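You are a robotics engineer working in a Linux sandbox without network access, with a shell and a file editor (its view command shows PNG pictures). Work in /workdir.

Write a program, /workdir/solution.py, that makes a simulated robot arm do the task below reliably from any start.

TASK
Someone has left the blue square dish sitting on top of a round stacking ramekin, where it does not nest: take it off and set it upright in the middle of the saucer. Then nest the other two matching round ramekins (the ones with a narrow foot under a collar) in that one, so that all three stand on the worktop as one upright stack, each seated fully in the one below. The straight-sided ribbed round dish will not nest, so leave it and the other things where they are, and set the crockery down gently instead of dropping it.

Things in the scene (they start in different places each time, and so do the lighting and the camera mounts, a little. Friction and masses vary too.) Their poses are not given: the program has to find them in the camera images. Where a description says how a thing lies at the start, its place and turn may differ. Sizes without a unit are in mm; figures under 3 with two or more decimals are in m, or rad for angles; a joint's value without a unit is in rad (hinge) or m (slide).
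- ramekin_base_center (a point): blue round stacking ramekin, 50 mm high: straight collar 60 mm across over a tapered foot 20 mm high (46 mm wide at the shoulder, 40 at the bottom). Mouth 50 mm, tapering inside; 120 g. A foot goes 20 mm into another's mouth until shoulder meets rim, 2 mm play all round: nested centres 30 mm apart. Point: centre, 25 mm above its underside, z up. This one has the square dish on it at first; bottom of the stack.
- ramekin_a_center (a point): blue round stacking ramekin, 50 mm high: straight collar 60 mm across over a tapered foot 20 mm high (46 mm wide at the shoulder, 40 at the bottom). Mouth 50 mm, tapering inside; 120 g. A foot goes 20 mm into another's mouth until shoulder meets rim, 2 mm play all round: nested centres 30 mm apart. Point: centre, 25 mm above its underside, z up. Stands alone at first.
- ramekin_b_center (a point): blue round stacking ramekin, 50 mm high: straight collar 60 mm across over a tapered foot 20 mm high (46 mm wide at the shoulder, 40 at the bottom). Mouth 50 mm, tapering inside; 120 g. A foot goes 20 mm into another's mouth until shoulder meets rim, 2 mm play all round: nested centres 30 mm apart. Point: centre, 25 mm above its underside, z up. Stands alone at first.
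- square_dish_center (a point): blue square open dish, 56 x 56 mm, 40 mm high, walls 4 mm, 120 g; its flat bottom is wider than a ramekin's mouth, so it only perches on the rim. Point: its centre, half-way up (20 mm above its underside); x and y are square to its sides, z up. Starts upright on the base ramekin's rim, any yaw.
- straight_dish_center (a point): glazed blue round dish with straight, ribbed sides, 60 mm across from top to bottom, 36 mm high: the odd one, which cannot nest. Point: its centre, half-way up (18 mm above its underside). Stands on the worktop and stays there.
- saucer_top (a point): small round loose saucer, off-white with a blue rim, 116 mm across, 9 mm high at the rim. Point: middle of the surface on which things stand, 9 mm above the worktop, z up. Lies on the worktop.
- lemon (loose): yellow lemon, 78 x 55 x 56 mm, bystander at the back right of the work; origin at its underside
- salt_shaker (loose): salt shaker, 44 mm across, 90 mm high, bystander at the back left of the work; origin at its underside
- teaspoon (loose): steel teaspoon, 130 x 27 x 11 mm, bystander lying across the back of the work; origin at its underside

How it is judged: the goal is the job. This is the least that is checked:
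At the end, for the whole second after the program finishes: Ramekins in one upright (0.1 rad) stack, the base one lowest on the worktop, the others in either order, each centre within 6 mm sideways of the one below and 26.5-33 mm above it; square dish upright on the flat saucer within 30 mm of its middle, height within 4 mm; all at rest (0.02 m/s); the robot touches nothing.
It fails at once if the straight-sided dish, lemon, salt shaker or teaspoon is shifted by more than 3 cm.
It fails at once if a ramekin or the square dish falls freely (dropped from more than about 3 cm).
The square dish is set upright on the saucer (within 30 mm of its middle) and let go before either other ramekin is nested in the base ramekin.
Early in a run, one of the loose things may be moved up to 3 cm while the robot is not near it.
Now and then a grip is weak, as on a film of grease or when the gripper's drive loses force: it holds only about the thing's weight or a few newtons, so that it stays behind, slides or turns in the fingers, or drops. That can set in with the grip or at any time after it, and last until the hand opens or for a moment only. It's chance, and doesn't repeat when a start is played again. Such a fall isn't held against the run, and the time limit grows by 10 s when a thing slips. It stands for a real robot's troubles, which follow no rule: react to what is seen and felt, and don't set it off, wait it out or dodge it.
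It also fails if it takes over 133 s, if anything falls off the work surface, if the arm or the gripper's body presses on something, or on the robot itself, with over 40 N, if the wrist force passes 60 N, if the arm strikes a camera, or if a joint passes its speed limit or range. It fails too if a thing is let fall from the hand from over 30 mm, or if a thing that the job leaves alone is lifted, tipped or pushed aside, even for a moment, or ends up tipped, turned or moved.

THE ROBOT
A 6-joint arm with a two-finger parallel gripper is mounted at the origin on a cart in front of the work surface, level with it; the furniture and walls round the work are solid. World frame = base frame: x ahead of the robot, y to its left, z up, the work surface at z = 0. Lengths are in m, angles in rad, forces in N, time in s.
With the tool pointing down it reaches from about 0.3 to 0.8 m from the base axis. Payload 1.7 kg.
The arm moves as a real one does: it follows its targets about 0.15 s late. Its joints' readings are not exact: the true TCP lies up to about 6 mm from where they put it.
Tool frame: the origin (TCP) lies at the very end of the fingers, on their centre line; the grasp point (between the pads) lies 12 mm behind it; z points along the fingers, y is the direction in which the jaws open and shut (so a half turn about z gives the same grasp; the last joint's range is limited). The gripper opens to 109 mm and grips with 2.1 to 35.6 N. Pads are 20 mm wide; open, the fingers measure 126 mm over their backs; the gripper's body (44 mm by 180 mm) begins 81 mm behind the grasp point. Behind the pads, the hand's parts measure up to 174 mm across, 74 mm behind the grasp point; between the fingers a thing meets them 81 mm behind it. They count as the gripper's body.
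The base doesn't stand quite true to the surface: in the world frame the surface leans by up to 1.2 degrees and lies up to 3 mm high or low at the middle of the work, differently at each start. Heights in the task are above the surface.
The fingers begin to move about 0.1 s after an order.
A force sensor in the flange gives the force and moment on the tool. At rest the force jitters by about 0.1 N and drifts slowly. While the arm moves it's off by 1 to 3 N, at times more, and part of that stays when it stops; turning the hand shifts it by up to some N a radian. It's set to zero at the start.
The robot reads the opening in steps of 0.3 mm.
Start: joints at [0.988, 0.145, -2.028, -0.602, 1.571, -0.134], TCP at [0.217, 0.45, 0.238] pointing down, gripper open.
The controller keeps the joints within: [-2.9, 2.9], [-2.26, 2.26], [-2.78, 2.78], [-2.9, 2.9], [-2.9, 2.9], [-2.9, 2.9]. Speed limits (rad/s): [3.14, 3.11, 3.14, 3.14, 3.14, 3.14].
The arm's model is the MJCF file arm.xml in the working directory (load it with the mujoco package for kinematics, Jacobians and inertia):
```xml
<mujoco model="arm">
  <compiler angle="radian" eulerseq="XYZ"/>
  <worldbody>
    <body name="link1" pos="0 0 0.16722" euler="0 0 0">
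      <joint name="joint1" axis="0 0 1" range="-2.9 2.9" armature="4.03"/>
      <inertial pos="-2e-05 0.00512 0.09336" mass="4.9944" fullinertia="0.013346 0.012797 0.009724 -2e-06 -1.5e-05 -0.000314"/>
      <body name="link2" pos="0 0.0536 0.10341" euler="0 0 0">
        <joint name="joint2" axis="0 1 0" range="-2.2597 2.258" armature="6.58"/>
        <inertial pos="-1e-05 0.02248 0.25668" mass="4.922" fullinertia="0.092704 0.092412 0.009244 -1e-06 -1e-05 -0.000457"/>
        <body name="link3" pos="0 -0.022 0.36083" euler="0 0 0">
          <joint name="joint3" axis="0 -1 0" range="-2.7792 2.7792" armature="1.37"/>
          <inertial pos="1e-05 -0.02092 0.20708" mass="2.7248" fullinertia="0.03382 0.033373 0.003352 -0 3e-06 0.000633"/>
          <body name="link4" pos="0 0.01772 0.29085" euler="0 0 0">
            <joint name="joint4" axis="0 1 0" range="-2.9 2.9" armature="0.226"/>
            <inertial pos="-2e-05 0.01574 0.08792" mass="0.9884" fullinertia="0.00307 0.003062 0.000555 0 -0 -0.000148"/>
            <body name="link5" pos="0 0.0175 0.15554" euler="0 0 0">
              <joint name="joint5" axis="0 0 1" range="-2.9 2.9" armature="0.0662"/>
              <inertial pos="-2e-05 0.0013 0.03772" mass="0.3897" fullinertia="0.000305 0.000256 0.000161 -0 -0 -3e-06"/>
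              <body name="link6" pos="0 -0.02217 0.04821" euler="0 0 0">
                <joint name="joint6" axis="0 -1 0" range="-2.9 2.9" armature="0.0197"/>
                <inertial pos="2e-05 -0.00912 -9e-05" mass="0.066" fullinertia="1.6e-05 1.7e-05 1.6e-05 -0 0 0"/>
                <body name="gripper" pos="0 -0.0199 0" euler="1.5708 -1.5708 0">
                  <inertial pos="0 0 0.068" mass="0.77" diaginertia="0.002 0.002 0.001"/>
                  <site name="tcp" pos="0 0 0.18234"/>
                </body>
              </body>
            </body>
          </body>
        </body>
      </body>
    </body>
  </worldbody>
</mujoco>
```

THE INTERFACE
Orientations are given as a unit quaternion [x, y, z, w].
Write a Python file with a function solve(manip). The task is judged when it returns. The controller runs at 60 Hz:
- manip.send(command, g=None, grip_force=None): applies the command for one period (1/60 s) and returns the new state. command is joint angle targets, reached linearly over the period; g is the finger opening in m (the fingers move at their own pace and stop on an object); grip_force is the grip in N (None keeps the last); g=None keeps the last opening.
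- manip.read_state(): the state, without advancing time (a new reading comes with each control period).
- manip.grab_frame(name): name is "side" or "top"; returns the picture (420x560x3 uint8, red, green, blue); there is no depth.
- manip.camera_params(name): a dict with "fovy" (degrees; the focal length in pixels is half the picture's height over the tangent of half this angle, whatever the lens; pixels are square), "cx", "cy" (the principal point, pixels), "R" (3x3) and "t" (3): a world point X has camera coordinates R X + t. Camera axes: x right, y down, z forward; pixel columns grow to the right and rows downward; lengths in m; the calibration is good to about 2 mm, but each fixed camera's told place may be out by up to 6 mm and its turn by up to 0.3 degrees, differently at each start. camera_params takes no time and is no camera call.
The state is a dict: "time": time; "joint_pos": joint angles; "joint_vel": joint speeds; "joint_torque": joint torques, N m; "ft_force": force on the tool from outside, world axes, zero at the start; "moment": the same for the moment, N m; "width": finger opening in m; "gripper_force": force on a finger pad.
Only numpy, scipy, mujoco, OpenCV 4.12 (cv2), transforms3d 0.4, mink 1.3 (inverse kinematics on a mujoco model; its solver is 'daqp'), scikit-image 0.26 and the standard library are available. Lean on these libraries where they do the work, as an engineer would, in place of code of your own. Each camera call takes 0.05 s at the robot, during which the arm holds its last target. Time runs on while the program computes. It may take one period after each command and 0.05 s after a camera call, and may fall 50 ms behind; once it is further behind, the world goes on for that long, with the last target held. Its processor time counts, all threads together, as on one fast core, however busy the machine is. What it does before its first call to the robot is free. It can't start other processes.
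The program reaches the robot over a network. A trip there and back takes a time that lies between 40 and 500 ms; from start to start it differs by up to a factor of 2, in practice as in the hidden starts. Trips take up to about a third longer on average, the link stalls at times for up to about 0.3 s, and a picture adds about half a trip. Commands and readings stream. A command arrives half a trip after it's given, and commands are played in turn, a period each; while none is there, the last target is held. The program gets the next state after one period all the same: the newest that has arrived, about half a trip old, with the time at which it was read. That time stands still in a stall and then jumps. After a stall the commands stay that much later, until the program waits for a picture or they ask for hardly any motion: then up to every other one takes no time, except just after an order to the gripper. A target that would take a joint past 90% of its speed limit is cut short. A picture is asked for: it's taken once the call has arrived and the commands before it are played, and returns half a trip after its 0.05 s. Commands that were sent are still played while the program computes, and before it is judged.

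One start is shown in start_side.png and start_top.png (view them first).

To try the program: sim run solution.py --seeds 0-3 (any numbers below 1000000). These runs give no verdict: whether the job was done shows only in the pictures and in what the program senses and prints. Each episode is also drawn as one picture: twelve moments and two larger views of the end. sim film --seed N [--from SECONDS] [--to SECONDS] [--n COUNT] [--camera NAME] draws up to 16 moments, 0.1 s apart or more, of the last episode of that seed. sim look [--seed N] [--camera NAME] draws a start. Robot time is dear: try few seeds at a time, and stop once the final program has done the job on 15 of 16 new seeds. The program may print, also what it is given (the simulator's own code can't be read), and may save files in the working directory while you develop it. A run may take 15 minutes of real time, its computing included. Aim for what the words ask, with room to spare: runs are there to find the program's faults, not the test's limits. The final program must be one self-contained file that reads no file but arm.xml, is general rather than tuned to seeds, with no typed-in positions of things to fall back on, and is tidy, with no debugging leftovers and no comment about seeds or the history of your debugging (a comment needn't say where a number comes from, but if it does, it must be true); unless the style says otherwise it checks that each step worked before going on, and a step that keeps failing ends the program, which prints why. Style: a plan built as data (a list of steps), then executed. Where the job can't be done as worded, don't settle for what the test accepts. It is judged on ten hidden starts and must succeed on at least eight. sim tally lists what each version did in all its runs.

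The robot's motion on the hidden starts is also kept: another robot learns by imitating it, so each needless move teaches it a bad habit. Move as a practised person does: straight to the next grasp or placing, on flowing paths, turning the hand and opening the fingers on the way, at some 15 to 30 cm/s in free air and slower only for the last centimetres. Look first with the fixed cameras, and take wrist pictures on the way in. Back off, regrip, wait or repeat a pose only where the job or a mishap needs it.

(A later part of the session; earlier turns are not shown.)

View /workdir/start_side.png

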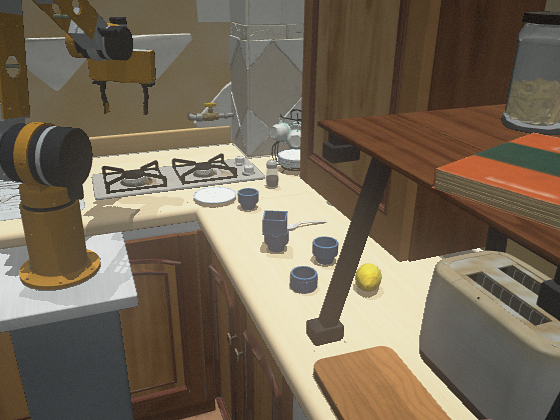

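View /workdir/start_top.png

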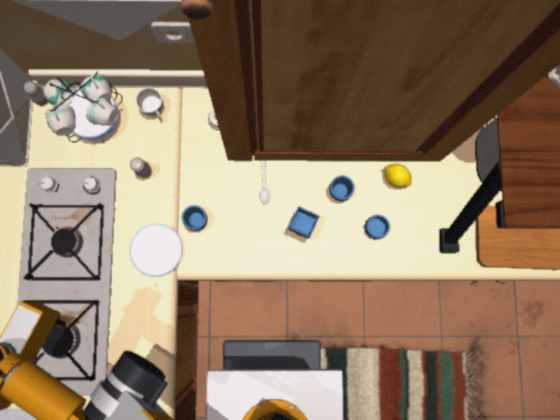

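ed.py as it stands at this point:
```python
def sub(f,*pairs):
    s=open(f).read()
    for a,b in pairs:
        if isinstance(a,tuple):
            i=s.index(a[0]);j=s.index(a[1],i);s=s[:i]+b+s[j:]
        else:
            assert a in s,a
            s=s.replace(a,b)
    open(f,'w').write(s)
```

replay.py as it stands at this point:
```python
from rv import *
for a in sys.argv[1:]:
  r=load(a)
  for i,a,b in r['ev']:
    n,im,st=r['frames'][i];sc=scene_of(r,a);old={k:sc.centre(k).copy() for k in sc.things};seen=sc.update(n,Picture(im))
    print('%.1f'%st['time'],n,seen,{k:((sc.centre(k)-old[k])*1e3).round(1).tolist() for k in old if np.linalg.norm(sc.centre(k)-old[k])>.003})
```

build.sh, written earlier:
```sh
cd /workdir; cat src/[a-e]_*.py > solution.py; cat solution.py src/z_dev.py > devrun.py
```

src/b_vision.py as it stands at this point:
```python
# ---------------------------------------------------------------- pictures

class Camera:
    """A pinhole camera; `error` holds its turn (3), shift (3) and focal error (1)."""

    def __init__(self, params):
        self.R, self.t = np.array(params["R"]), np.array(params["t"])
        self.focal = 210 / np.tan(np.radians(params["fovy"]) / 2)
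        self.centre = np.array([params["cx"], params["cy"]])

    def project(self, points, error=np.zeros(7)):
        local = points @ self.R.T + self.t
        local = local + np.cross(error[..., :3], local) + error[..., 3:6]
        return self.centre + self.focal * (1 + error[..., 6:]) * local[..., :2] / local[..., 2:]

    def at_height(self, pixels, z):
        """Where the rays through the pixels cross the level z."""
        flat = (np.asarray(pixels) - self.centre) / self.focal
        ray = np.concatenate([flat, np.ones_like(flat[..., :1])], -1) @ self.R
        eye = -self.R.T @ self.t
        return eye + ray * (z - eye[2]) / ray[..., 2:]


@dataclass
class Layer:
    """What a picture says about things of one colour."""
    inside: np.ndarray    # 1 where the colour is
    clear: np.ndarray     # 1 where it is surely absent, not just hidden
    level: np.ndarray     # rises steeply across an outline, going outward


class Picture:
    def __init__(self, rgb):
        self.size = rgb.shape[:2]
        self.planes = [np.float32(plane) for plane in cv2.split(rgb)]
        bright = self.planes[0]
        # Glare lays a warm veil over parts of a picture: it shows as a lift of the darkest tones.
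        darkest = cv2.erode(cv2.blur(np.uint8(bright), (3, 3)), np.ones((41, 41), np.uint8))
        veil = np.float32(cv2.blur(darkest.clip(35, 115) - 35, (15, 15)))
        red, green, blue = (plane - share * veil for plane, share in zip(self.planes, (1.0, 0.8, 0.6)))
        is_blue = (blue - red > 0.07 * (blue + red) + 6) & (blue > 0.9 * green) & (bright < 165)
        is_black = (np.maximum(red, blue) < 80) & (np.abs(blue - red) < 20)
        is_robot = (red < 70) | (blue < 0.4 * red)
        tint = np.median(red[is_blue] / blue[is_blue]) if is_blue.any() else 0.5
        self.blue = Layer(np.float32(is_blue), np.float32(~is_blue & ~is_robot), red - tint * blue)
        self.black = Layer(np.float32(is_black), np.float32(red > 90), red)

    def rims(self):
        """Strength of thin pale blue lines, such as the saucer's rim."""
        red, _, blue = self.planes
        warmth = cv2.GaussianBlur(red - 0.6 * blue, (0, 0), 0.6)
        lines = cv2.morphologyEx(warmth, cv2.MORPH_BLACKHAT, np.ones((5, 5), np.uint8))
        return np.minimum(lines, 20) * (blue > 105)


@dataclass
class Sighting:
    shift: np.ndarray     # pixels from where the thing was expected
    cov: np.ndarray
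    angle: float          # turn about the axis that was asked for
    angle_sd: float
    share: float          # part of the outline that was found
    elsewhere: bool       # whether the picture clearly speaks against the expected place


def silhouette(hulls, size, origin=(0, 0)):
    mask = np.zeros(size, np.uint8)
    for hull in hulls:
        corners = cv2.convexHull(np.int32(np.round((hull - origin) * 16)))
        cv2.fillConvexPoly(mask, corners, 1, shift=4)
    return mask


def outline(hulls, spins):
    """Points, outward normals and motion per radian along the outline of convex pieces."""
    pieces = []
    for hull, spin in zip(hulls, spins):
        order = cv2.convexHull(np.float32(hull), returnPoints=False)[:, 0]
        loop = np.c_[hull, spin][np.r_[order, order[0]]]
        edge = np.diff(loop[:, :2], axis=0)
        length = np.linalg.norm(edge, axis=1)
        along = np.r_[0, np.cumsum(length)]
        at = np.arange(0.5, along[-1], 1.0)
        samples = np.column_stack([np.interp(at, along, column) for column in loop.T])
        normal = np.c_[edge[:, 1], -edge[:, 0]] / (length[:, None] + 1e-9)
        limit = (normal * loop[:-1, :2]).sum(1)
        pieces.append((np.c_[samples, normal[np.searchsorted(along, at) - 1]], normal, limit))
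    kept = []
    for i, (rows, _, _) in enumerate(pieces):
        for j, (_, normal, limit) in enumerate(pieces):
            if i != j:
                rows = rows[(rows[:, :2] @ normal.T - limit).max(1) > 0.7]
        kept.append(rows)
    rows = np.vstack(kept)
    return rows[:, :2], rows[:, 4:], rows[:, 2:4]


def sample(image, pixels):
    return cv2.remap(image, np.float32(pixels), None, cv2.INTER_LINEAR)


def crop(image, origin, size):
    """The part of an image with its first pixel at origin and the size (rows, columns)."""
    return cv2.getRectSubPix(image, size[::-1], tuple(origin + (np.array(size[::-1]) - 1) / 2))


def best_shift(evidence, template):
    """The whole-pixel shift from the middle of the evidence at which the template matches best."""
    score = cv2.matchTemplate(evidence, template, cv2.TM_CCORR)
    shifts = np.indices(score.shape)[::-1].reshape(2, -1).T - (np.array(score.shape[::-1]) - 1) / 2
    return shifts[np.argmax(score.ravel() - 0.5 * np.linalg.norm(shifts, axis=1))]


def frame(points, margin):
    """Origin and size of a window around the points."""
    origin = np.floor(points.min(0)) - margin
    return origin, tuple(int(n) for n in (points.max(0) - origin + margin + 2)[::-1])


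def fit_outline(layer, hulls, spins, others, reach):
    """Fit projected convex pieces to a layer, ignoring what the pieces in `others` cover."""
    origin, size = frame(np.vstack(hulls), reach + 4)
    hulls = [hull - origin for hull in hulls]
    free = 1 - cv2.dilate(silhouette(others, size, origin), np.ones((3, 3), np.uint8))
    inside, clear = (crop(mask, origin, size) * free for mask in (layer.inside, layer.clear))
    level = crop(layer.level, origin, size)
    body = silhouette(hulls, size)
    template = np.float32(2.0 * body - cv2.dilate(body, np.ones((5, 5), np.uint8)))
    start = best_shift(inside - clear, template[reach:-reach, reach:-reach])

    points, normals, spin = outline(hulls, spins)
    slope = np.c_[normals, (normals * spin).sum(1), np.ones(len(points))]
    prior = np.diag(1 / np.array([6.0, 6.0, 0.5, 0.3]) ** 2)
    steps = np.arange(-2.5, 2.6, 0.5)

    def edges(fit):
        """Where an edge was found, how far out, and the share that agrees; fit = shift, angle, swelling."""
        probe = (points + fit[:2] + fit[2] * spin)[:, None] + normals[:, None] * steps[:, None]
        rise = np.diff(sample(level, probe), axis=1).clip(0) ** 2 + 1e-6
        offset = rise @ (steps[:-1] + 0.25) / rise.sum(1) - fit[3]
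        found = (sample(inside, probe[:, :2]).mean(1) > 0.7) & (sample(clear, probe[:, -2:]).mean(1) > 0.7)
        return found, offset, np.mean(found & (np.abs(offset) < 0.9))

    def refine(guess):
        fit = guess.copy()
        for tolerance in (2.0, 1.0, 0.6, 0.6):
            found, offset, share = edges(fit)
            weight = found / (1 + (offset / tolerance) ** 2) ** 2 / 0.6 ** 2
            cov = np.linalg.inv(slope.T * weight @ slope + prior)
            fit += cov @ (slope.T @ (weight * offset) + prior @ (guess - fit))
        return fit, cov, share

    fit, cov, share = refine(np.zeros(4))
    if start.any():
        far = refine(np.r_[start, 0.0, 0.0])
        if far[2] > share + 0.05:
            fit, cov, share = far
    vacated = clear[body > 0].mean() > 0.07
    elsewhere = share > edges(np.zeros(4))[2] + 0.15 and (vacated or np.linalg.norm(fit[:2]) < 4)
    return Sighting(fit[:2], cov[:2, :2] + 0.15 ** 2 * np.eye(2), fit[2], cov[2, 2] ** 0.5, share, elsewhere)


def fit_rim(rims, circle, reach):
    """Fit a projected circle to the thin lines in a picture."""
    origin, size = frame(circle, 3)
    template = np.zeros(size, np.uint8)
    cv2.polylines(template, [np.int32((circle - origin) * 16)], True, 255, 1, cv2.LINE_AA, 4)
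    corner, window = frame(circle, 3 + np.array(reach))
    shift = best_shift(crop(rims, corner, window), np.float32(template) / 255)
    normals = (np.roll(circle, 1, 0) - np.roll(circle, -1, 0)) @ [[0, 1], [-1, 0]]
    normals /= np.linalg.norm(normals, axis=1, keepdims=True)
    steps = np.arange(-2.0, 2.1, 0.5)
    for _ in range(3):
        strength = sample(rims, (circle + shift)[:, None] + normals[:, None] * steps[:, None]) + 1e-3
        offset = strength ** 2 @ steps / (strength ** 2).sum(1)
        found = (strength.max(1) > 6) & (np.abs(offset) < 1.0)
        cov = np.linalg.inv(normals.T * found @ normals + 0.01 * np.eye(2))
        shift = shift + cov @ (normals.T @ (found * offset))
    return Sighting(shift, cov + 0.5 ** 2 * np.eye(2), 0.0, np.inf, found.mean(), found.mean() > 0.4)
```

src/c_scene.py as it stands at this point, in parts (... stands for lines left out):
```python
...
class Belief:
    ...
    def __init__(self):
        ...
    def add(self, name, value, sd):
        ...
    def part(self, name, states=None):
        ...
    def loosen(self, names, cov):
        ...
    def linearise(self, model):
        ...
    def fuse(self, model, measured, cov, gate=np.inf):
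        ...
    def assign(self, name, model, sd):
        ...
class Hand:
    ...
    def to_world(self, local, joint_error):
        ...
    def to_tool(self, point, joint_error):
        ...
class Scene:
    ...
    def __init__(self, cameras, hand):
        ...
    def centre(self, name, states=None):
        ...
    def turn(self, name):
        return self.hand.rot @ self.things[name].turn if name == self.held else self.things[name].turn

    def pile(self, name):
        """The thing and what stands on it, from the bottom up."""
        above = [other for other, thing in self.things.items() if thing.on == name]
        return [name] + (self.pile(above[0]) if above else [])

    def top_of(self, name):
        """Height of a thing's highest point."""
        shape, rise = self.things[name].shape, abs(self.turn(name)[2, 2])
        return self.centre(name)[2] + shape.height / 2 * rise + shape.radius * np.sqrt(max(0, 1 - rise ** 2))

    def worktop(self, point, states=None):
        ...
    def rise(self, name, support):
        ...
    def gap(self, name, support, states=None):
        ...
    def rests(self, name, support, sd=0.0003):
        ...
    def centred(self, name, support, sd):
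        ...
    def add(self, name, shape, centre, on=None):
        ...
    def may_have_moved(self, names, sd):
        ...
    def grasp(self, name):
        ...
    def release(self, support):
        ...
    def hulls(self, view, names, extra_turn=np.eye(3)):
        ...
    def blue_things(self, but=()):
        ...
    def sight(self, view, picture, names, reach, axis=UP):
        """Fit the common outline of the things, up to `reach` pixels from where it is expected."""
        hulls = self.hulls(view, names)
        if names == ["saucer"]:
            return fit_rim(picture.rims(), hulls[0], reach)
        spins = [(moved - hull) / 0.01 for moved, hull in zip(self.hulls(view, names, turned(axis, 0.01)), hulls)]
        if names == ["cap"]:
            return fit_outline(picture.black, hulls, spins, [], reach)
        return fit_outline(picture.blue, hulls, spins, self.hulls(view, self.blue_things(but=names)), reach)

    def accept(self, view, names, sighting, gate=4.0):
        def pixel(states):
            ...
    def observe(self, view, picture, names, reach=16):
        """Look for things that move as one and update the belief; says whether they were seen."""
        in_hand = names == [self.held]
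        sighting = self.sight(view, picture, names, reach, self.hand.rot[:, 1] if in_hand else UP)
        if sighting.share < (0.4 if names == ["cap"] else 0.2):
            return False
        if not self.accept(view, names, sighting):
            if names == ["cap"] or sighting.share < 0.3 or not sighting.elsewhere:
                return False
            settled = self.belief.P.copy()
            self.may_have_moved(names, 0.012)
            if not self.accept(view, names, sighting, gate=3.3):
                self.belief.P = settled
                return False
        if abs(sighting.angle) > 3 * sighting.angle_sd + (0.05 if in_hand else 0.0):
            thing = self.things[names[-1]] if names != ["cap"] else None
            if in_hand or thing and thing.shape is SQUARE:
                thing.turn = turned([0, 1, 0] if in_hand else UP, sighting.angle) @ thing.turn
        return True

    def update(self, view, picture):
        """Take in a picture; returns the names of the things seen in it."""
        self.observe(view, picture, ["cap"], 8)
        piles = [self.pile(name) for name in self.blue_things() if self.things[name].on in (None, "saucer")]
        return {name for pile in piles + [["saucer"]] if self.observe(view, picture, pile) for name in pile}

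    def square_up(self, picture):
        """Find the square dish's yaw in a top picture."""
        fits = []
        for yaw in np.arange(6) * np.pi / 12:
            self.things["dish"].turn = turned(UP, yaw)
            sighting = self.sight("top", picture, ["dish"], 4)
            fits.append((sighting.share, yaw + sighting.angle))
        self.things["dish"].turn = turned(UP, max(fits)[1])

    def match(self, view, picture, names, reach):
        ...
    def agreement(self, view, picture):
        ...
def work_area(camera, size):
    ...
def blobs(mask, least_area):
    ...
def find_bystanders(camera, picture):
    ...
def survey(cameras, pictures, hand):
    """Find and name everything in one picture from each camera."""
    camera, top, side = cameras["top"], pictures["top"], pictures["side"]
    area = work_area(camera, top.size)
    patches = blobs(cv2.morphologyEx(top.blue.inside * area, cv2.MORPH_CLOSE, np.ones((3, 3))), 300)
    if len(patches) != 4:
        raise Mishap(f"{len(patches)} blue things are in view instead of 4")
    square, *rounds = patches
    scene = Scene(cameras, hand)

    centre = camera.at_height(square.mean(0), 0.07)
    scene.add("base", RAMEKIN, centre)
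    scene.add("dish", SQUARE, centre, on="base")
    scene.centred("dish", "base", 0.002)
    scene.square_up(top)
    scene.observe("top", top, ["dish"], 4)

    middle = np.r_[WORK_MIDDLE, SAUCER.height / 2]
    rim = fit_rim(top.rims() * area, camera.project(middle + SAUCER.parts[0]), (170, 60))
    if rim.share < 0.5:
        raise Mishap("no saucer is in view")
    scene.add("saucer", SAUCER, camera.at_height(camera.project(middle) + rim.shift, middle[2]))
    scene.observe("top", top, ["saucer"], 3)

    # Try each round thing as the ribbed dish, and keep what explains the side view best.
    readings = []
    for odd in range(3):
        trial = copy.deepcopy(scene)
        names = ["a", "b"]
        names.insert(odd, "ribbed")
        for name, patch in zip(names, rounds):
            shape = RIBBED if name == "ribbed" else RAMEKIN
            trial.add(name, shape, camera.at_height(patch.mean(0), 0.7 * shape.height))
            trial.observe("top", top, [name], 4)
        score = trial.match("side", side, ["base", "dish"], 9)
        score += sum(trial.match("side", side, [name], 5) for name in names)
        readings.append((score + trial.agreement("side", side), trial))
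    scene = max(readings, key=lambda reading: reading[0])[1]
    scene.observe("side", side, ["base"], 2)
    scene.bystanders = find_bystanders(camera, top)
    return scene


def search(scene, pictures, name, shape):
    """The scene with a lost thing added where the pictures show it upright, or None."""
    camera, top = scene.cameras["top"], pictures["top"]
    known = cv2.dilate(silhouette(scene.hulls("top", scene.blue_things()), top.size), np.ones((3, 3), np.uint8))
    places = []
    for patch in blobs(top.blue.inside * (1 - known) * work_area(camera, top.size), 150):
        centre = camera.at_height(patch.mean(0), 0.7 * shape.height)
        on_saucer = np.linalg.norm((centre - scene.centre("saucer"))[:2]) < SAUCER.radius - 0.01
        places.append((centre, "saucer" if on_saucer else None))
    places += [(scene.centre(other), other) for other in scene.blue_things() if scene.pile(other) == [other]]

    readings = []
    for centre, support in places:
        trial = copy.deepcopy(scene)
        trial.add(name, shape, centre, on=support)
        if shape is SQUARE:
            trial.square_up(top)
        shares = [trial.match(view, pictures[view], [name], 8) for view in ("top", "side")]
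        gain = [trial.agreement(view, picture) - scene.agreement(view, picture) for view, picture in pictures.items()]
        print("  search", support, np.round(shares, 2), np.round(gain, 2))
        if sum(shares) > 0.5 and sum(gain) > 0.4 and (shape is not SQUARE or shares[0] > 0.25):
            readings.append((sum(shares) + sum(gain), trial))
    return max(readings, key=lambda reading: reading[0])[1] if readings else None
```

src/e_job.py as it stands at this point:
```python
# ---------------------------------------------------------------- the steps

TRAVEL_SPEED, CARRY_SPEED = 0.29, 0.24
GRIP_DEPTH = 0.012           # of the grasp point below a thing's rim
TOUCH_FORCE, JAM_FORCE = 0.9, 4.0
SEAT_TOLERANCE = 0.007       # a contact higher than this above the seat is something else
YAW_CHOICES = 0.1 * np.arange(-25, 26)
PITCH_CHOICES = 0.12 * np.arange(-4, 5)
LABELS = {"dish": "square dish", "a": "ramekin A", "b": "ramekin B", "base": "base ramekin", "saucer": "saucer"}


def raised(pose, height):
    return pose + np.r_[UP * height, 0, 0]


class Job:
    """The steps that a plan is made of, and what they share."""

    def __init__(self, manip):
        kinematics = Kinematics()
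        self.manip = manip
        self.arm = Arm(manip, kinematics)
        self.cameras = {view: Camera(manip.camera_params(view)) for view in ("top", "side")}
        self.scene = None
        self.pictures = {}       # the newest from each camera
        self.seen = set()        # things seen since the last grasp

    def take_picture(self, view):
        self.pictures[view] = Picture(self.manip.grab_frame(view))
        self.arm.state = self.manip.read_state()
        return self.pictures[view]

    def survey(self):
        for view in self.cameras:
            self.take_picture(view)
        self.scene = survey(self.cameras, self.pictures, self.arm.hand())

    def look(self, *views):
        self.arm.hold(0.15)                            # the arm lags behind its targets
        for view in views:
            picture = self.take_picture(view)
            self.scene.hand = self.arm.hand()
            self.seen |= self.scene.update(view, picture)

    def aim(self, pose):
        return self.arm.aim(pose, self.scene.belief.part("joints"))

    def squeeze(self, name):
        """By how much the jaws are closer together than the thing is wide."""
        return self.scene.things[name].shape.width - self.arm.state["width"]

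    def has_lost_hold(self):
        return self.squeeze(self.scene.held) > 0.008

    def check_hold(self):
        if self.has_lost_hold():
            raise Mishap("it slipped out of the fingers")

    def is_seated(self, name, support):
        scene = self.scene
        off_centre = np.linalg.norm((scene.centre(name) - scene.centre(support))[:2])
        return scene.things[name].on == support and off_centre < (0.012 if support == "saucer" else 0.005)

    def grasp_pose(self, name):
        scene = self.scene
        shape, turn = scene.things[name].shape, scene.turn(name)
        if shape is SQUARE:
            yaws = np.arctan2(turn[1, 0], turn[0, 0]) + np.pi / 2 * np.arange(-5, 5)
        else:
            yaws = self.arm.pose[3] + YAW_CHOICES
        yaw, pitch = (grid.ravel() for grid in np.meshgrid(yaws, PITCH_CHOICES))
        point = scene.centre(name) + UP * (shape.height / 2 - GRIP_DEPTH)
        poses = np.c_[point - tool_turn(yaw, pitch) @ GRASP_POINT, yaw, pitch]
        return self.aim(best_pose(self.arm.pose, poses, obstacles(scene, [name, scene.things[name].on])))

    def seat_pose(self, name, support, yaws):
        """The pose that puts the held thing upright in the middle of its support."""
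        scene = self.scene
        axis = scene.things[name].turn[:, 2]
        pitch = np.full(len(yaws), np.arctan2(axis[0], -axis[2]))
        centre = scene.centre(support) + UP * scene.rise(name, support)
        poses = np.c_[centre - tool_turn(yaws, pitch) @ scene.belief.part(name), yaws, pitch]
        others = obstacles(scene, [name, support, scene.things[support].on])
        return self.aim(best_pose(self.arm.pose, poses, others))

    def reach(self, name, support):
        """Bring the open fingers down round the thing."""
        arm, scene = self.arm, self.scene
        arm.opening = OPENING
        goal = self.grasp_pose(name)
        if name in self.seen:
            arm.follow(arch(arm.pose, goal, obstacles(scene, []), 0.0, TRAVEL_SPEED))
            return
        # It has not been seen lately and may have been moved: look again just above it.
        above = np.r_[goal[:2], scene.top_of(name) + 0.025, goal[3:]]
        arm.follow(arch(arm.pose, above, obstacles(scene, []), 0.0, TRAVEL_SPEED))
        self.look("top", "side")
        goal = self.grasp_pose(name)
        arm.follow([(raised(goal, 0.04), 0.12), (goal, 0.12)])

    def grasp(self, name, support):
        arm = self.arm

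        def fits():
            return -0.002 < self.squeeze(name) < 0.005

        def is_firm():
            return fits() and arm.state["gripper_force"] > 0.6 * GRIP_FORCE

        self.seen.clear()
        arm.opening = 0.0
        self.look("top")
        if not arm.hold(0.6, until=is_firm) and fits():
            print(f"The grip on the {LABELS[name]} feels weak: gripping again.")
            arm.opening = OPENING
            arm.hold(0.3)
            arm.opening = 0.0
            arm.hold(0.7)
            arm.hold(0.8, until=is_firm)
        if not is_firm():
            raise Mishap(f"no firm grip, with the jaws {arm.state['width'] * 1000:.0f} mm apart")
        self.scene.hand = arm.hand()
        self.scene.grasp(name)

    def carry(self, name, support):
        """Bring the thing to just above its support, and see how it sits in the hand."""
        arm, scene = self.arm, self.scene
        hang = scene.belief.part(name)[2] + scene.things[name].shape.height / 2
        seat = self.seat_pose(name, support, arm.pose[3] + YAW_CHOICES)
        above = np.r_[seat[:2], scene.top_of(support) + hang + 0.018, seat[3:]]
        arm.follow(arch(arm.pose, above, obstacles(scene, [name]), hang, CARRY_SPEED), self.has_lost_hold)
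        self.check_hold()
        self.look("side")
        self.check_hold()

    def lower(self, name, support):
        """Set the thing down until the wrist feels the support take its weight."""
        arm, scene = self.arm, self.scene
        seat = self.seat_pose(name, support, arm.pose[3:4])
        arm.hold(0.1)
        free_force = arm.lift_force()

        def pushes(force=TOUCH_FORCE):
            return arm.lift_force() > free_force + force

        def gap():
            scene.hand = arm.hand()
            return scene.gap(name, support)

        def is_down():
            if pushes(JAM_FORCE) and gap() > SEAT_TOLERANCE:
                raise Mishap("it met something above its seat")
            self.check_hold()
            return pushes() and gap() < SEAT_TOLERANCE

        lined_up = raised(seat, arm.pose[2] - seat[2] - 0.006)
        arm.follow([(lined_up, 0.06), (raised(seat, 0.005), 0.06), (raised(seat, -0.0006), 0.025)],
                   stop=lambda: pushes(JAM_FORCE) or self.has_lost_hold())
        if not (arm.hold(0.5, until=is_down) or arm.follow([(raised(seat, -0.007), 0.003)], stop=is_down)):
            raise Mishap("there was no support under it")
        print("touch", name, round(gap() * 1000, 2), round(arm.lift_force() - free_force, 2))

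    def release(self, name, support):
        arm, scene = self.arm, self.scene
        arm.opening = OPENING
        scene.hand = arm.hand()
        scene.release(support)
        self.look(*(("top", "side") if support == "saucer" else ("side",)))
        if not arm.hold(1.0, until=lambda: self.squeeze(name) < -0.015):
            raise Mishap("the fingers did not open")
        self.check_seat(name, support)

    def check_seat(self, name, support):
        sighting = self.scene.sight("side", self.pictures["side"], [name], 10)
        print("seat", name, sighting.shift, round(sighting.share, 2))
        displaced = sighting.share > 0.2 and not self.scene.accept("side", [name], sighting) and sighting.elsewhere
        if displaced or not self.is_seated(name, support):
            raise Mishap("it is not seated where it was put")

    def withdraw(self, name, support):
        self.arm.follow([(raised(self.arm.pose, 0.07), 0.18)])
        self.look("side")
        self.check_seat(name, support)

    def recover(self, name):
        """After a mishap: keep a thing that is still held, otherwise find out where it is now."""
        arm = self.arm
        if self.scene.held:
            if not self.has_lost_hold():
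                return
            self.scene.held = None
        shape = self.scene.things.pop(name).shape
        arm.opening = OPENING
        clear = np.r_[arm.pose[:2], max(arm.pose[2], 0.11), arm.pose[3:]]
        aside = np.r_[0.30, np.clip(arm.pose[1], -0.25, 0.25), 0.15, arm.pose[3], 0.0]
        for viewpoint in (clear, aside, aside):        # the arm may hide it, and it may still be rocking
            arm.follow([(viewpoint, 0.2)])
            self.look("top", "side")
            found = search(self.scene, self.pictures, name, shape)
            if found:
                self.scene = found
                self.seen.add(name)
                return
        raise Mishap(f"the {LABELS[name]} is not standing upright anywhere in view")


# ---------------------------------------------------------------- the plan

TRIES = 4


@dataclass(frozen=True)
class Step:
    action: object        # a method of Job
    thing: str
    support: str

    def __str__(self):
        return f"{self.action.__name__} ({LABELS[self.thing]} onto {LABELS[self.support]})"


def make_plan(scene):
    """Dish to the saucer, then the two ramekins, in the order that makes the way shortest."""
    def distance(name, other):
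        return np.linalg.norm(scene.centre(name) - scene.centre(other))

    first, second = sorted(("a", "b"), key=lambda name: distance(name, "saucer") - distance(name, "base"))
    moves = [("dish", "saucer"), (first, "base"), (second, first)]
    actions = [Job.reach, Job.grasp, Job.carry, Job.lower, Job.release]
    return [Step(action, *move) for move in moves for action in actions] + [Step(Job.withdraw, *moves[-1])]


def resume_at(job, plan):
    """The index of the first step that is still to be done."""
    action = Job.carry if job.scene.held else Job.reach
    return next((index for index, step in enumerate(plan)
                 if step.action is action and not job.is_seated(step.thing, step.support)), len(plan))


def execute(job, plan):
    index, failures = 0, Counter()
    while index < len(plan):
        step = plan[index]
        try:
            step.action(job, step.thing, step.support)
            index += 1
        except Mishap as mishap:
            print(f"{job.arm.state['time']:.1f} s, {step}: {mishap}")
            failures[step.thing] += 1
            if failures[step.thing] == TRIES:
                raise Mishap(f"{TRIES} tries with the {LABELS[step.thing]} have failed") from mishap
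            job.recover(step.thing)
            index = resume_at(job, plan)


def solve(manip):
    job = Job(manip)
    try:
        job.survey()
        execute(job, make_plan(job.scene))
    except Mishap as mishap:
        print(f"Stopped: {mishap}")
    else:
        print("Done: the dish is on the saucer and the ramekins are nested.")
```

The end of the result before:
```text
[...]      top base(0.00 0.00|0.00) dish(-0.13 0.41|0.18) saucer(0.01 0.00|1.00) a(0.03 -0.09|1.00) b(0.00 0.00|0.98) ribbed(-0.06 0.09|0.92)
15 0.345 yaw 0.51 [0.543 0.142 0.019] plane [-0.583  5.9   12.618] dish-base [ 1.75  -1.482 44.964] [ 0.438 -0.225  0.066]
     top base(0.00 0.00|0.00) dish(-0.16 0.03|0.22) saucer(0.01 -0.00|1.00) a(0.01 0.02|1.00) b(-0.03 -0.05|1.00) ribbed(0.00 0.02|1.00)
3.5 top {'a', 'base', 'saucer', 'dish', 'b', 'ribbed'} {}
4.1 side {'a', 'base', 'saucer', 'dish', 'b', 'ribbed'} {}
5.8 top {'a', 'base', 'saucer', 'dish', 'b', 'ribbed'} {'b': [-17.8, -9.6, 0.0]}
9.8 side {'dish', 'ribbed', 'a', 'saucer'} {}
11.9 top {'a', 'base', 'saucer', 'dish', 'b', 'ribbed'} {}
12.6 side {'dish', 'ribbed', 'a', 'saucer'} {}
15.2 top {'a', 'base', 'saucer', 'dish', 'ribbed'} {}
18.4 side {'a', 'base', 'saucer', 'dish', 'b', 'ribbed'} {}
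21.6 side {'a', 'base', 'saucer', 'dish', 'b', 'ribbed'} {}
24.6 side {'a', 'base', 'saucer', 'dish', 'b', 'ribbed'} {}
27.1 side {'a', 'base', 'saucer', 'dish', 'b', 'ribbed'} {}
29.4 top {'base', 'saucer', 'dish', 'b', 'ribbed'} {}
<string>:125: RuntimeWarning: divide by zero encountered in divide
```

```bash
cd /workdir; python - <<'E'
from ed import sub
sub('src/b_vision.py',
("    elsewhere: bool       # whether the picture clearly speaks against the expected place\n","    better: bool          # whether the outline fits clearly better here than where it was expected\n    vacated: bool         # whether bare background shows where it was expected\n"),
("tint = np.median(red[is_blue] / blue[is_blue]) if is_blue.any() else 0.5","tint = red[is_blue].sum() / (blue[is_blue].sum() + 1)"),
(("def fit_outline","    body = silhouette(hulls, size)"),'''def fit_outline(layer, hulls, spins, reach, others=(), mates=()):
    """Fit projected convex pieces to a layer.

    What the pieces in `others` cover is ignored; `mates`, which stand in the same pile,
    may share edges with it and are only kept from attracting the search.
    """
    origin, size = frame(np.vstack(hulls), reach + 4)
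    hulls = [hull - origin for hull in hulls]
    free = 1 - cv2.dilate(silhouette(others, size, origin), np.ones((3, 3), np.uint8))
    inside, clear = (crop(mask, origin, size) * free for mask in (layer.inside, layer.clear))
    level = crop(layer.level, origin, size)
'''),
("best_shift(inside - clear, template[reach:-reach, reach:-reach])","best_shift(inside * (1 - silhouette(mates, size, origin)) - clear, template[reach:-reach, reach:-reach])"),
(("    vacated = clear[body","def fit_rim"),'''    return Sighting(fit[:2], cov[:2, :2] + 0.15 ** 2 * np.eye(2), fit[2], cov[2, 2] ** 0.5, share,
                    better=share > edges(np.zeros(4))[2] + 0.15, vacated=clear[body > 0].mean() > 0.07)


'''),
("found.mean(), found.mean() > 0.4)","found.mean(),\n                    better=found.mean() > 0.4, vacated=True)"))
sub('src/c_scene.py',
("""            return fit_outline(picture.black, hulls, spins, [], reach)
        return fit_outline(picture.blue, hulls, spins, self.hulls(view, self.blue_things(but=names)), reach)
""","""            return fit_outline(picture.black, hulls, spins, reach)
        pile = next(pile for pile in self.piles() if names[0] in pile)
        return fit_outline(picture.blue, hulls, spins, reach, self.hulls(view, self.blue_things(but=pile)),
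                           self.hulls(view, [name for name in pile if name not in names]))
"""),
("""    def top_of(self""","""    def piles(self):
        return [self.pile(name) for name in self.blue_things() if self.things[name].on in (None, "saucer")]

    def top_of(self"""),
("""        piles = [self.pile(name) for name in self.blue_things() if self.things[name].on in (None, "saucer")]
        return {name for pile in piles + [["saucer"]] if""","""        return {name for pile in self.piles() + [["saucer"]] if"""),
("""            if names == ["cap"] or sighting.share < 0.3 or not sighting.elsewhere:
                return False
""","""            is_plausible = sighting.vacated or np.linalg.norm(sighting.shift) < 4
            if names == ["cap"] or not (sighting.share > 0.3 and sighting.better and is_plausible):
                return False
"""),
("        if sum(shares) > 0.5 and","        if sum(shares) > 0.6 and"))
sub('src/e_job.py',("sighting.elsewhere","sighting.better"))
E
sh build.sh; python tv.py | grep -v side| cut -c1-130; python replay.py 8929036690976 | head -12
```

```text
0 0.195 yaw 0.96 [ 0.491 -0.139  0.017] plane [-0.46  -3.637  2.623] dish-base [-0.034 -0.499 45.011] [ 0.406 -0.27   0.069]
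     top base(2.77 -0.68|0.73) dish(0.07 0.07|0.65) saucer(0.01 -0.02|1.00) a(0.01 0.02|0.99) b(0.02 -0.16|1.00) ribbed(-0.07 0.08
1 0.192 yaw 0.72 [ 0.52  -0.093  0.017] plane [ 0.198 -3.439 11.787] dish-base [ 0.124 -0.699 45.006] [0.582 0.101 0.071]
     top base(-0.36 -2.05|0.66) dish(0.06 -0.03|0.80) saucer(0.01 0.01|1.00) a(0.01 0.02|1.00) b(0.04 -0.01|1.00) ribbed(-0.08 0.0
2 0.189 yaw 0.14 [0.451 0.312 0.021] plane [0.475 2.385 8.901] dish-base [-1.126 -1.357 44.955] [ 0.547 -0.103  0.07 ]
     top base(0.45 -1.39|0.69) dish(-0.02 0.12|0.74) saucer(-0.00 0.00|1.00) a(0.02 -0.01|1.00) b(-0.03 -0.10|1.00) ribbed(0.05 0.
3 0.183 yaw 1.15 [0.493 0.121 0.018] plane [-0.284  0.955  2.81 ] dish-base [-0.18  -1.075 45.036] [ 0.475 -0.039  0.07 ]
     top base(0.47 -1.38|0.65) dish(0.05 0.03|0.85) saucer(0.00 0.01|1.00) a(0.02 -0.02|0.99) b(-0.01 -0.09|1.00) ribbed(-0.08 0.0
4 0.187 yaw 0.57 [ 0.488 -0.264  0.018] plane [ 0.301 -7.196  0.07 ] dish-base [ 1.42   0.577 44.998] [ 0.515 -0.085  0.07 ]
     top base(0.72 -1.47|0.68) dish(-0.05 0.01|0.79) saucer(0.00 -0.01|1.00) a(-0.01 -0.08|1.00) b(0.05 -0.05|1.00) ribbed(-0.05 0
5 0.186 yaw 1.03 [0.519 0.181 0.022] plane [ 0.238 -6.393 19.943] dish-base [ 0.137  0.109 45.05 ] [0.391 0.289 0.077]
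     top base(-2.92 -0.91|0.64) dish(0.15 -0.03|0.85) saucer(0.00 -0.01|0.90) a(-0.05 0.10|1.00) b(0.02 -0.08|1.00) ribbed(-0.03 -
6 0.185 yaw 1.08 [0.493 0.026 0.019] plane [0.99  1.149 4.161] dish-base [-1.434 -0.136 44.996] [0.477 0.298 0.072]
     top base(-0.28 0.31|0.65) dish(0.03 0.02|0.78) saucer(-0.01 -0.00|1.00) a(-0.04 0.07|1.00) b(0.04 -0.08|1.00) ribbed(0.01 0.0
7 0.186 yaw 1.34 [0.476 0.307 0.023] plane [ 0.213 -1.998 15.05 ] dish-base [-2.714  1.102 45.036] [ 0.435 -0.251  0.067]
     top base(0.75 -0.53|0.58) dish(0.02 0.02|0.83) saucer(-0.00 0.01|1.00) a(0.01 -0.06|1.00) b(-0.06 -0.03|1.00) ribbed(0.04 0.0
8 0.189 yaw 1.04 [0.429 0.038 0.019] plane [ -0.116 -12.446  -2.235] dish-base [ 1.903 -0.154 45.062] [0.413 0.304 0.07 ]
     top base(-0.77 -0.44|0.64) dish(0.06 -0.09|0.76) saucer(0.01 0.02|0.73) a(0.02 0.01|1.00) b(-0.08 0.03|1.00) ribbed(-0.01 0.0
9 0.189 yaw 1.04 [0.517 0.172 0.018] plane [ 0.204 -7.657  0.578] dish-base [-1.76   0.764 45.021] [ 0.434 -0.249  0.071]
     top base(1.72 -0.32|0.63) dish(-0.05 0.20|0.93) saucer(0.00 0.01|1.00) a(0.05 -0.06|1.00) b(0.01 -0.16|1.00) ribbed(0.03 -0.0
10 0.185 yaw -0.07 [0.402 0.324 0.023] plane [  0.647 -14.396  10.495] dish-base [ 2.783  0.371 45.013] [0.44  0.049 0.072]
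     top base(-0.90 -1.12|0.66) dish(0.02 -0.22|0.81) saucer(-0.01 -0.00|1.00) a(-0.07 -0.03|1.00) b(0.00 0.15|1.00) ribbed(0.12 0
11 0.186 yaw 0.16 [0.547 0.14  0.018] plane [ 0.497  1.947 -4.657] dish-base [-1.377 -0.28  45.   ] [ 0.453 -0.087  0.071]
     top base(0.92 -0.57|0.65) dish(-0.00 0.06|0.88) saucer(-0.00 -0.01|1.00) a(0.01 -0.08|1.00) b(-0.04 0.00|1.00) ribbed(-0.03 0
12 0.19 yaw 0.24 [ 0.507 -0.129  0.019] plane [ 0.116  1.739 -5.752] dish-base [ 0.501 -0.222 45.028] [ 0.454 -0.263  0.072]
     top base(2.40 -0.82|0.70) dish(-0.42 0.78|0.70) saucer(0.00 0.00|1.00) a(-0.02 -0.01|1.00) b(0.04 -0.07|1.00) ribbed(-0.01 -0
13 0.209 yaw 0.05 [ 0.449 -0.015  0.019] plane [  0.169 -14.892   7.11 ] dish-base [ 0.984 -0.89  45.024] [0.414 0.284 0.073]
     top base(-2.34 -1.07|0.68) dish(0.17 0.13|0.88) saucer(-0.00 0.00|1.00) a(-0.05 -0.02|1.00) b(-0.01 0.02|1.00) ribbed(0.01 -0
14 0.215 yaw 0.69 [0.52  0.16  0.017] plane [-0.466 -2.487 -4.28 ] dish-base [-0.608  0.354 45.003] [0.483 0.006 0.07 ]
     top base(0.14 -1.26|0.66) dish(-0.02 0.05|0.83) saucer(0.00 -0.00|1.00) a(0.03 -0.11|1.00) b(0.01 -0.03|0.98) ribbed(-0.07 0.
15 0.222 yaw 0.51 [0.544 0.141 0.02 ] plane [-0.603  5.832 13.15 ] dish-base [ 1.772 -1.245 44.959] [ 0.438 -0.224  0.066]
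     top base(-0.53 -0.70|0.61) dish(-0.01 0.00|0.79) saucer(0.01 -0.00|1.00) a(0.00 0.02|1.00) b(-0.01 -0.05|1.00) ribbed(0.01 0.
3.5 top {'dish', 'ribbed', 'b', 'a', 'base', 'saucer'} {}
4.1 side {'dish', 'ribbed', 'b', 'a', 'base', 'saucer'} {}
5.8 top {'dish', 'ribbed', 'b', 'a', 'base', 'saucer'} {'b': [-17.7, -9.6, 0.0]}
9.8 side {'dish', 'ribbed', 'a', 'saucer'} {}
11.9 top {'dish', 'ribbed', 'b', 'a', 'base', 'saucer'} {}
12.6 side {'dish', 'ribbed', 'a', 'saucer'} {}
15.2 top {'dish', 'ribbed', 'a', 'base', 'saucer'} {}
18.4 side {'dish', 'ribbed', 'b', 'a', 'base', 'saucer'} {}
21.6 side {'dish', 'ribbed', 'b', 'a', 'base', 'saucer'} {}
24.6 side {'dish', 'ribbed', 'b', 'a', 'base', 'saucer'} {}
27.1 side {'dish', 'ribbed', 'b', 'a', 'base', 'saucer'} {}
29.4 top {'dish', 'ribbed', 'b', 'base', 'saucer'} {}
```

```bash
cd /workdir; python - <<'E'
from ed import sub
sub('src/c_scene.py',
('''        fits = []
        for yaw''','''        pile, fits = self.pile_with("dish"), []
        for yaw'''),
('self.sight("top", picture, ["dish"], 4)','self.sight("top", picture, pile, 4)'),
('scene.observe("top", top, ["dish"], 4)','scene.observe("top", top, ["base", "dish"], 4)'),
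("        pile = next(pile for pile in self.piles() if names[0] in pile)\n","        pile = self.pile_with(names[0])\n"),
("    def top_of(self","    def pile_with(self, name):\n        return next(pile for pile in self.piles() if name in pile)\n\n    def top_of(self"))
E
cat > src/y_drop.py <<'E'

_T={'n':{}, 'at':None,'k':0}
_carry=Job.carry
_rng=np.random.default_rng()
def carry(self,name,support):
    if name not in _T['n']:
        _T['n'][name]=1; dist=np.linalg.norm((self.scene.centre(name)-self.scene.centre(support))[:2])
        _T['at']=_T['k']+int(60*_rng.uniform(0.25,0.7+dist/0.24)); print('forced drop',name,'after',(_T['at']-_T['k'])/60,'dist',round(dist,2))
    return _carry(self,name,support)
Job.carry=carry
def _tamper(s,q,g,f):
    _T['k']+=1
    if _T['at'] and 0<=_T['k']-_T['at']<14: g=0.062
    return q,g,f
E
cat >> build.sh <<'E'
cat devrun.py src/y_drop.py > droprun.py
E
sh build.sh; python tv.py | grep "top base" | cut -c1-60; sim run droprun.py --seeds 20-23
```

```text
     top base(1.78 -0.60|0.73) dish(-0.41 0.33|0.61) saucer(
     top base(-0.46 -1.77|0.66) dish(0.12 0.32|0.80) saucer(
     top base(0.16 -1.53|0.70) dish(-0.29 0.13|0.72) saucer(
     top base(0.17 -1.37|0.59) dish(-0.14 0.24|0.85) saucer(
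     top base(0.82 -1.20|0.68) dish(-0.11 0.40|0.77) saucer(
     top base(-2.81 -0.86|0.64) dish(0.45 -0.10|0.85) saucer
     top base(-0.18 0.11|0.63) dish(0.22 -0.18|0.79) saucer(
     top base(0.74 -0.86|0.56) dish(-0.12 0.39|0.83) saucer(
     top base(-0.73 0.02|0.63) dish(0.43 0.08|0.75) saucer(-
     top base(1.82 -0.65|0.61) dish(-0.21 0.14|0.93) saucer(
     top base(-0.61 -0.64|0.66) dish(0.28 -0.01|0.82) saucer
     top base(0.69 -0.72|0.66) dish(-0.26 0.06|0.88) saucer(
     top base(2.11 -0.76|0.70) dish(-0.36 0.65|0.71) saucer(
     top base(-2.13 -0.72|0.64) dish(0.32 0.41|0.88) saucer(
     top base(0.12 -1.24|0.66) dish(-0.11 0.27|0.84) saucer(
     top base(-0.64 -0.48|0.62) dish(-0.17 0.31|0.80) saucer
seed 20: ran (19.92 s, 0.76 s of it while the program computed)
  peaks (forces smoothed over 0.04 s; joint_speed as a share of its limit): {'wrist_N': 1.67, 'joint_speed': 0.31}
  printed:
      5.4 top cap(-0.4,1.0|0.40) a(0.1,-0.1|1.00) b(3.8,7.9|1.00)REJ b(3.8,7.9|1.00) ribbed(-0.1,-0.1|0.89) saucer(0.2,-0.1|1.00) hand 
    forced drop dish after 1.75 dist 0.54
    10.9 s, carry (square dish onto saucer): it slipped out of the fingers
      search None [0.59 0.  ] [0.42 0.4 ]
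      search base [0.29 0.  ] [-0.41 -1.11]
      search a [0.32 0.  ] [-0.36 -0.98]
      search b [0.43 0.  ] [-0.28 -1.06]
      search ribbed [0.37 0.  ] [-0.28 -1.29]
      search None [0.59 0.  ] [0.46 0.4 ]
      search base [0.34 0.  ] [-0.31 -1.17]
      search a [0.32 0.  ] [-0.35 -0.97]
      search b [0.45 0.  ] [-0.29 -1.05]
      search ribbed [0.38 0.  ] [-0.26 -1.3 ]
      search None [0.59 0.  ] [0.46 0.4 ]
      search base [0.28 0.  ] [-0.42 -1.11]
      search a [0.31 0.  ] [-0.35 -0.99]
      search b [0.44 0.  ] [-0.3  -1.04]
      search ribbed [0.36 0.  ] [-0.29 -1.32]
    Stopped: the square dish is not standing upright anywhere in view
    end 18.2 {'base': [491.9, -315.4, 30.0], 'saucer': [438.5, 220.1, -0.9], 'a': [579.7, 111.5, 23.4], 'b': [412.0, 2.0, 23.2], 'ribbed': [514.0, -166.1, 20.5]}
    /workdir/data/r_1799219500146222233.pkl
seed 21: ran (57.47 s, 0.57 s of it while the program computed)
  peaks (forces smoothed over 0.04 s; joint_speed as a share of its limit): {'wrist_N': 49.27, 'joint_speed': 0.33}
  printed:
      6.2 top cap(-0.3,-0.0|0.85) a(0.1,-0.1|1.00) b(0.0,-0.1|1.00) ribbed(-0.1,0.0|0.84) saucer(0.8,-8.5|1.00)REJ saucer(0.8,-8.5|1.00) hand 
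    forced drop dish after 0.4 dist 0.23
    7.9 s, carry (square dish onto saucer): it slipped out of the fingers
      search None [0.33 0.54] [0.42 0.94]
      search base [0.46 0.  ] [-0.29 -1.07]
      search a [0.34 0.  ] [-0.32 -1.79]
      search b [0.45 0.  ] [-0.3 -1.1]
      search ribbed [0.38 0.  ] [-0.33 -1.49]
    touch dish 1.52 1.65
    seat dish [ 0.12 -0.32] 0.38
      19.7 top cap(-0.2,0.3|0.86) base(0.0,0.0|1.00) a(0.0,-0.0|1.00) ribbed(-0.1,0.0|0.82) dish(4.7,-2.3|0.59)REJ dish(4.7,-2.3|0.59) saucer(-0.0,-0.1|1.00) hand 
    forced drop b after 0.4 dist 0.13
    21.1 s, carry (ramekin B onto base ramekin): it slipped out of the fingers
      22.9 side cap(-0.0,-0.1|0.58) base(0.1,0.1|0.89) a(-0.1,-0.0|1.00) ribbed(0.1,0.2|0.53) dish(4.3,-0.3|0.40)REJ saucer(0.1,0.2|0.83) hand 
      search None [0.75 0.78] [0.73 0.89]
      search base [0. 0.] [-0.03 -0.51]
      search a [1. 0.] [-0.05 -1.08]
      search ribbed [0.85 0.  ] [-0.03 -0.85]
      search dish [0.42 0.  ] [-0.17 -0.22]
      26.9 side cap(-0.1,-0.5|0.45) base(0.1,-0.0|0.85) a(-0.1,-0.0|1.00) ribbed(0.1,0.2|0.66) dish(6.1,2.8|0.44 a-0.05/0.03)REJ dish(6.1,2.8|0.44 a-0.05/0.03) b(-0.0,-0.0|0.87) saucer(-0.1,0.1|0.81) hand [16.9   0.01  7.65]
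    touch dish 2.92 4.29
    seat dish [-0.11 -0.26] 0.4
    touch b 0.12 0.96
      36.1 side cap(0.1,-0.2|0.57) base+b(-0.1,-0.2|0.68) a(-0.0,-0.1|1.00) ribbed(0.0,0.0|0.53) dish(19.0,12.2|0.21)REJ saucer(0.0,0.2|0.62) hand 
    seat b [-0.01  0.97] 0.31
    forced drop a after 0.26666666666666666 dist 0.25
    40.4 s, carry (ramekin A onto ramekin B): it slipped out of the fingers
      search None [0.43 0.69] [0.73 1.41]
      search None [0.46 0.  ] [0.68 0.5 ]
      search ribbed [0.89 0.  ] [-0.04 -0.84]
      search dish [0. 0.] [-0.13 -0.41]
      search b [0.23 0.19] [-0.01  0.5 ]
    44.9 s, grasp (ramekin A onto ramekin B): no firm grip, with the jaws 45 mm apart
      search None [0.44 0.26] [0.68 0.54]
      search ribbed [0.78 0.  ] [-0.03 -0.84]
      search dish [0. 0.] [-0.13 -0.41]
      search b [1.   0.27] [-0.03  0.5 ]
    50.4 s, grasp (ramekin A onto ramekin B): no firm grip, with the jaws 37 mm apart
      search None [0.73 0.58] [1.02 1.44]
      search ribbed [0.81 0.  ] [-0.04 -0.84]
      search dish [0. 0.] [-0.12 -0.41]
      search b [1. 0.] [-0.02  0.45]
    55.8 s, grasp (ramekin A onto ramekin B): no firm grip, with the jaws 41 mm apart
    Stopped: 4 tries with the ramekin A have failed
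    end 55.8 {'base': [476.7, -11.9, 24.9], 'saucer': [481.0, 224.9, 2.5], 'ribbed': [559.5, -165.5, 17.2], 'dish': [482.5, 226.4, 28.1], 'b': [476.3, -12.4, 54.8], 'a': [461.6, -196.5, 26.9]}
    /workdir/data/r_1799219696990699656.pkl
seed 22: ran (43.43 s, 0.74 s of it while the program computed)
  peaks (forces smoothed over 0.04 s; joint_speed as a share of its limit): {'wrist_N': 32.26, 'joint_speed': 0.3}
  printed:
      5.1 side cap(0.4,-1.2|0.49) base+dish(-0.0,0.0|0.97) a(-0.0,-0.3|0.88) b(-5.0,-1.5|0.43)REJ b(-5.0,-1.5|0.43) ribbed(-0.1,0.1|0.72) saucer(-0.3,0.2|0.73) hand 
    forced drop dish after 0.4 dist 0.2
    8.2 s, carry (square dish onto saucer): it slipped out of the fingers
      search base [0.67 0.72] [0.23 1.16]
      search a [0.32 0.  ] [-0.33 -0.5 ]
      search b [0.42 0.  ] [-0.32 -0.94]
      search ribbed [0.44 0.  ] [-0.25 -0.89]
    touch dish 0.66 0.97
    seat dish [ 0.14 -0.18] 0.63
    forced drop b after 0.55 dist 0.37
    20.4 s, carry (ramekin B onto base ramekin): it slipped out of the fingers
      search None [0.57 0.  ] [0.78 0.22]
      search base [0.75 0.  ] [-0.04 -0.9 ]
      search a [0.98 0.  ] [-0.07 -0.35]
      search ribbed [1. 0.] [-0.05 -0.64]
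      search dish [0.3 0. ] [-0.13 -0.66]
      search None [0.61 0.39] [0.79 0.79]
      search base [1. 0.] [-0.04 -0.96]
      search a [0.95 0.  ] [-0.07 -0.38]
      search ribbed [1. 0.] [-0.05 -0.63]
      search dish [0.63 0.  ] [-0.06 -0.62]
    27.6 s, grasp (ramekin B onto base ramekin): no firm grip, with the jaws 62 mm apart
      search base [1. 0.] [-0.05 -0.96]
      search a [0.99 0.  ] [-0.08 -0.35]
      search ribbed [0.51 0.  ] [-0.05 -0.62]
      search dish [0.58 0.  ] [-0.07 -0.62]
      search None [0.57 0.49] [0.81 0.8 ]
      search base [1. 0.] [-0.04 -0.95]
      search a [0.99 0.  ] [-0.08 -0.35]
      search ribbed [1. 0.] [-0.04 -0.62]
      search dish [0.62 0.  ] [-0.07 -0.62]
    39.1 s, lower (ramekin B onto base ramekin): it met something above its seat
    41.9 s, lower (ramekin B onto base ramekin): it met something above its seat
    Stopped: 4 tries with the ramekin B have failed
    end 41.9 {'base': [444.4, -243.5, 24.7], 'saucer': [554.3, -72.6, 1.4], 'a': [439.0, 291.6, 22.1], 'ribbed': [444.0, 27.4, 16.0], 'dish': [555.8, -71.8, 27.0], 'b': [444.2, -243.3, 92.5]}
    /workdir/data/r_1799219563850912467.pkl
seed 23: ran (62.88 s, 0.79 s of it while the program computed)
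  peaks (forces smoothed over 0.04 s; joint_speed as a share of its limit): {'wrist_N': 32.15, 'joint_speed': 0.58}
  printed:
      5.7 top cap(0.2,-0.1|0.92) a(0.1,-0.1|1.00) b(0.0,0.0|1.00) ribbed(0.2,0.3|0.69) saucer(3.7,5.5|1.00)REJ saucer(3.7,5.5|1.00) hand 
    forced drop dish after 1.15 dist 0.34
    7.9 s, carry (square dish onto saucer): it slipped out of the fingers
      search None [0.77 0.67] [0.98 1.52]
      search base [0.45 0.  ] [-0.32 -0.56]
      search a [0.31 0.  ] [-0.35 -0.59]
      search b [0.32 0.  ] [-0.26 -1.4 ]
      search ribbed [0.31 0.  ] [-0.31 -0.75]
    touch dish 0.05 1.26
    seat dish [ 0.3  -0.06] 0.82
    forced drop b after 0.9833333333333333 dist 0.23
    20.2 s, carry (ramekin B onto base ramekin): it slipped out of the fingers
      21.8 side cap(-0.1,-0.2|0.68) base(-3.2,-1.8|0.49)REJ base(-3.2,-1.8|0.49) a(-0.1,0.1|0.59) ribbed(-0.2,0.2|0.60) dish(0.2,0.1|0.96) saucer(0.2,0.1|0.62) hand 
      search base [0. 0.] [-0.02 -0.32]
      search a [0.94 0.  ] [-0.06 -0.32]
      search ribbed [0.82 0.  ] [-0.03 -0.38]
      search dish [0.57 0.  ] [-0.04 -1.1 ]
      search None [0.4 0. ] [0.67 0.5 ]
      search base [0.77 0.  ] [-0.05 -0.38]
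      search a [0.95 0.  ] [-0.06 -0.32]
      search ribbed [0.87 0.  ] [-0.03 -0.53]
      search dish [0.52 0.  ] [-0.05 -1.1 ]
      search None [0.49 0.22] [0.67 0.53]
      search base [0.78 0.  ] [-0.05 -0.38]
      search a [0.95 0.  ] [-0.06 -0.32]
      search ribbed [0.89 0.  ] [-0.04 -0.53]
      search dish [0.51 0.  ] [-0.05 -1.1 ]
    31.1 s, lower (ramekin B onto base ramekin): it met something above its seat
    touch b 5.55 8.76
    seat b [ 3.02 -4.12] 0.18
      37.1 top cap(0.2,0.2|0.92) ribbed(-3.2,-6.0|0.75)REJ ribbed(-3.2,-6.0|0.75) dish(0.1,0.0|0.94) saucer(0.1,0.1|1.00) hand 
    forced drop a after 1.1833333333333333 dist 0.23
      39.5 side cap(0.0,-0.5|0.60) base+b(-3.4,-11.5|0.42)REJ base+b(-3.4,-11.5|0.42)REJ ribbed(0.1,-0.2|0.49) dish(0.1,0.0|0.94) saucer(0.0,0.1|0.65) hand [0.11 0.   1.97]
    39.5 s, carry (ramekin A onto ramekin B): it slipped out of the fingers
      41.1 side cap(0.0,-0.1|0.67) base+b(-3.4,-9.2|0.33)REJ base+b(-3.4,-9.2|0.33)REJ ribbed(0.2,-0.2|0.63) dish(0.1,0.0|0.94) saucer(0.0,0.1|0.62) hand 
      search None [0.56 0.46] [0.68 0.75]
      search None [0.21 0.24] [0.15 0.33]
      search ribbed [0.63 0.  ] [-0.02 -0.38]
      search dish [0.55 0.  ] [-0.04 -1.1 ]
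      search b [0.   0.19] [-0.19  0.3 ]
      45.1 side cap(-0.2,-0.1|0.60) base+b(-3.5,-11.5|0.43)REJ base+b(-3.5,-11.5|0.43)REJ ribbed(0.1,-0.2|0.58) dish(0.1,0.0|0.94) a(-1.1,1.3|0.23 a0.08/0.07) saucer(0.0,0.1|0.65) hand [-0.9   0.04  1.94]
    49.6 s, lower (ramekin A onto ramekin B): there was no support under it
      51.0 side cap(-0.3,0.1|0.70) base+b(-3.5,-11.5|0.42)REJ base+b(-3.5,-11.5|0.42)REJ ribbed(0.1,-0.2|0.58) dish(0.1,0.0|0.95) saucer(0.0,0.1|0.65) hand [-0.88  0.04  1.93]
    55.5 s, lower (ramekin A onto ramekin B): there was no support under it
      56.8 side cap(-0.3,0.0|0.72) base+b(-3.5,-11.5|0.45)REJ base+b(-3.5,-11.5|0.45)REJ ribbed(0.1,-0.1|0.58) dish(0.1,0.0|0.95) saucer(0.0,0.0|0.65) hand [-0.87  0.04  1.93]
    61.3 s, lower (ramekin A onto ramekin B): there was no support under it
    Stopped: 4 tries with the ramekin A have failed
    end 61.3 {'base': [424.7, 52.8, 22.6], 'saucer': [455.1, -299.9, 6.9], 'ribbed': [509.7, 180.1, 14.1], 'dish': [457.2, -300.8, 31.7], 'b': [425.2, 52.5, 54.8], 'a': [424.6, 52.4, 119.3]}
    /workdir/data/r_1799219627289593232.pkl
seed 20 drawn, picture: /workdir/pics/film_31_20.png
seed 21 drawn, picture: /workdir/pics/film_31_21.png
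seed 22 drawn, picture: /workdir/pics/film_31_22.png
seed 23 drawn, picture: /workdir/pics/film_31_23.png
4 run
```

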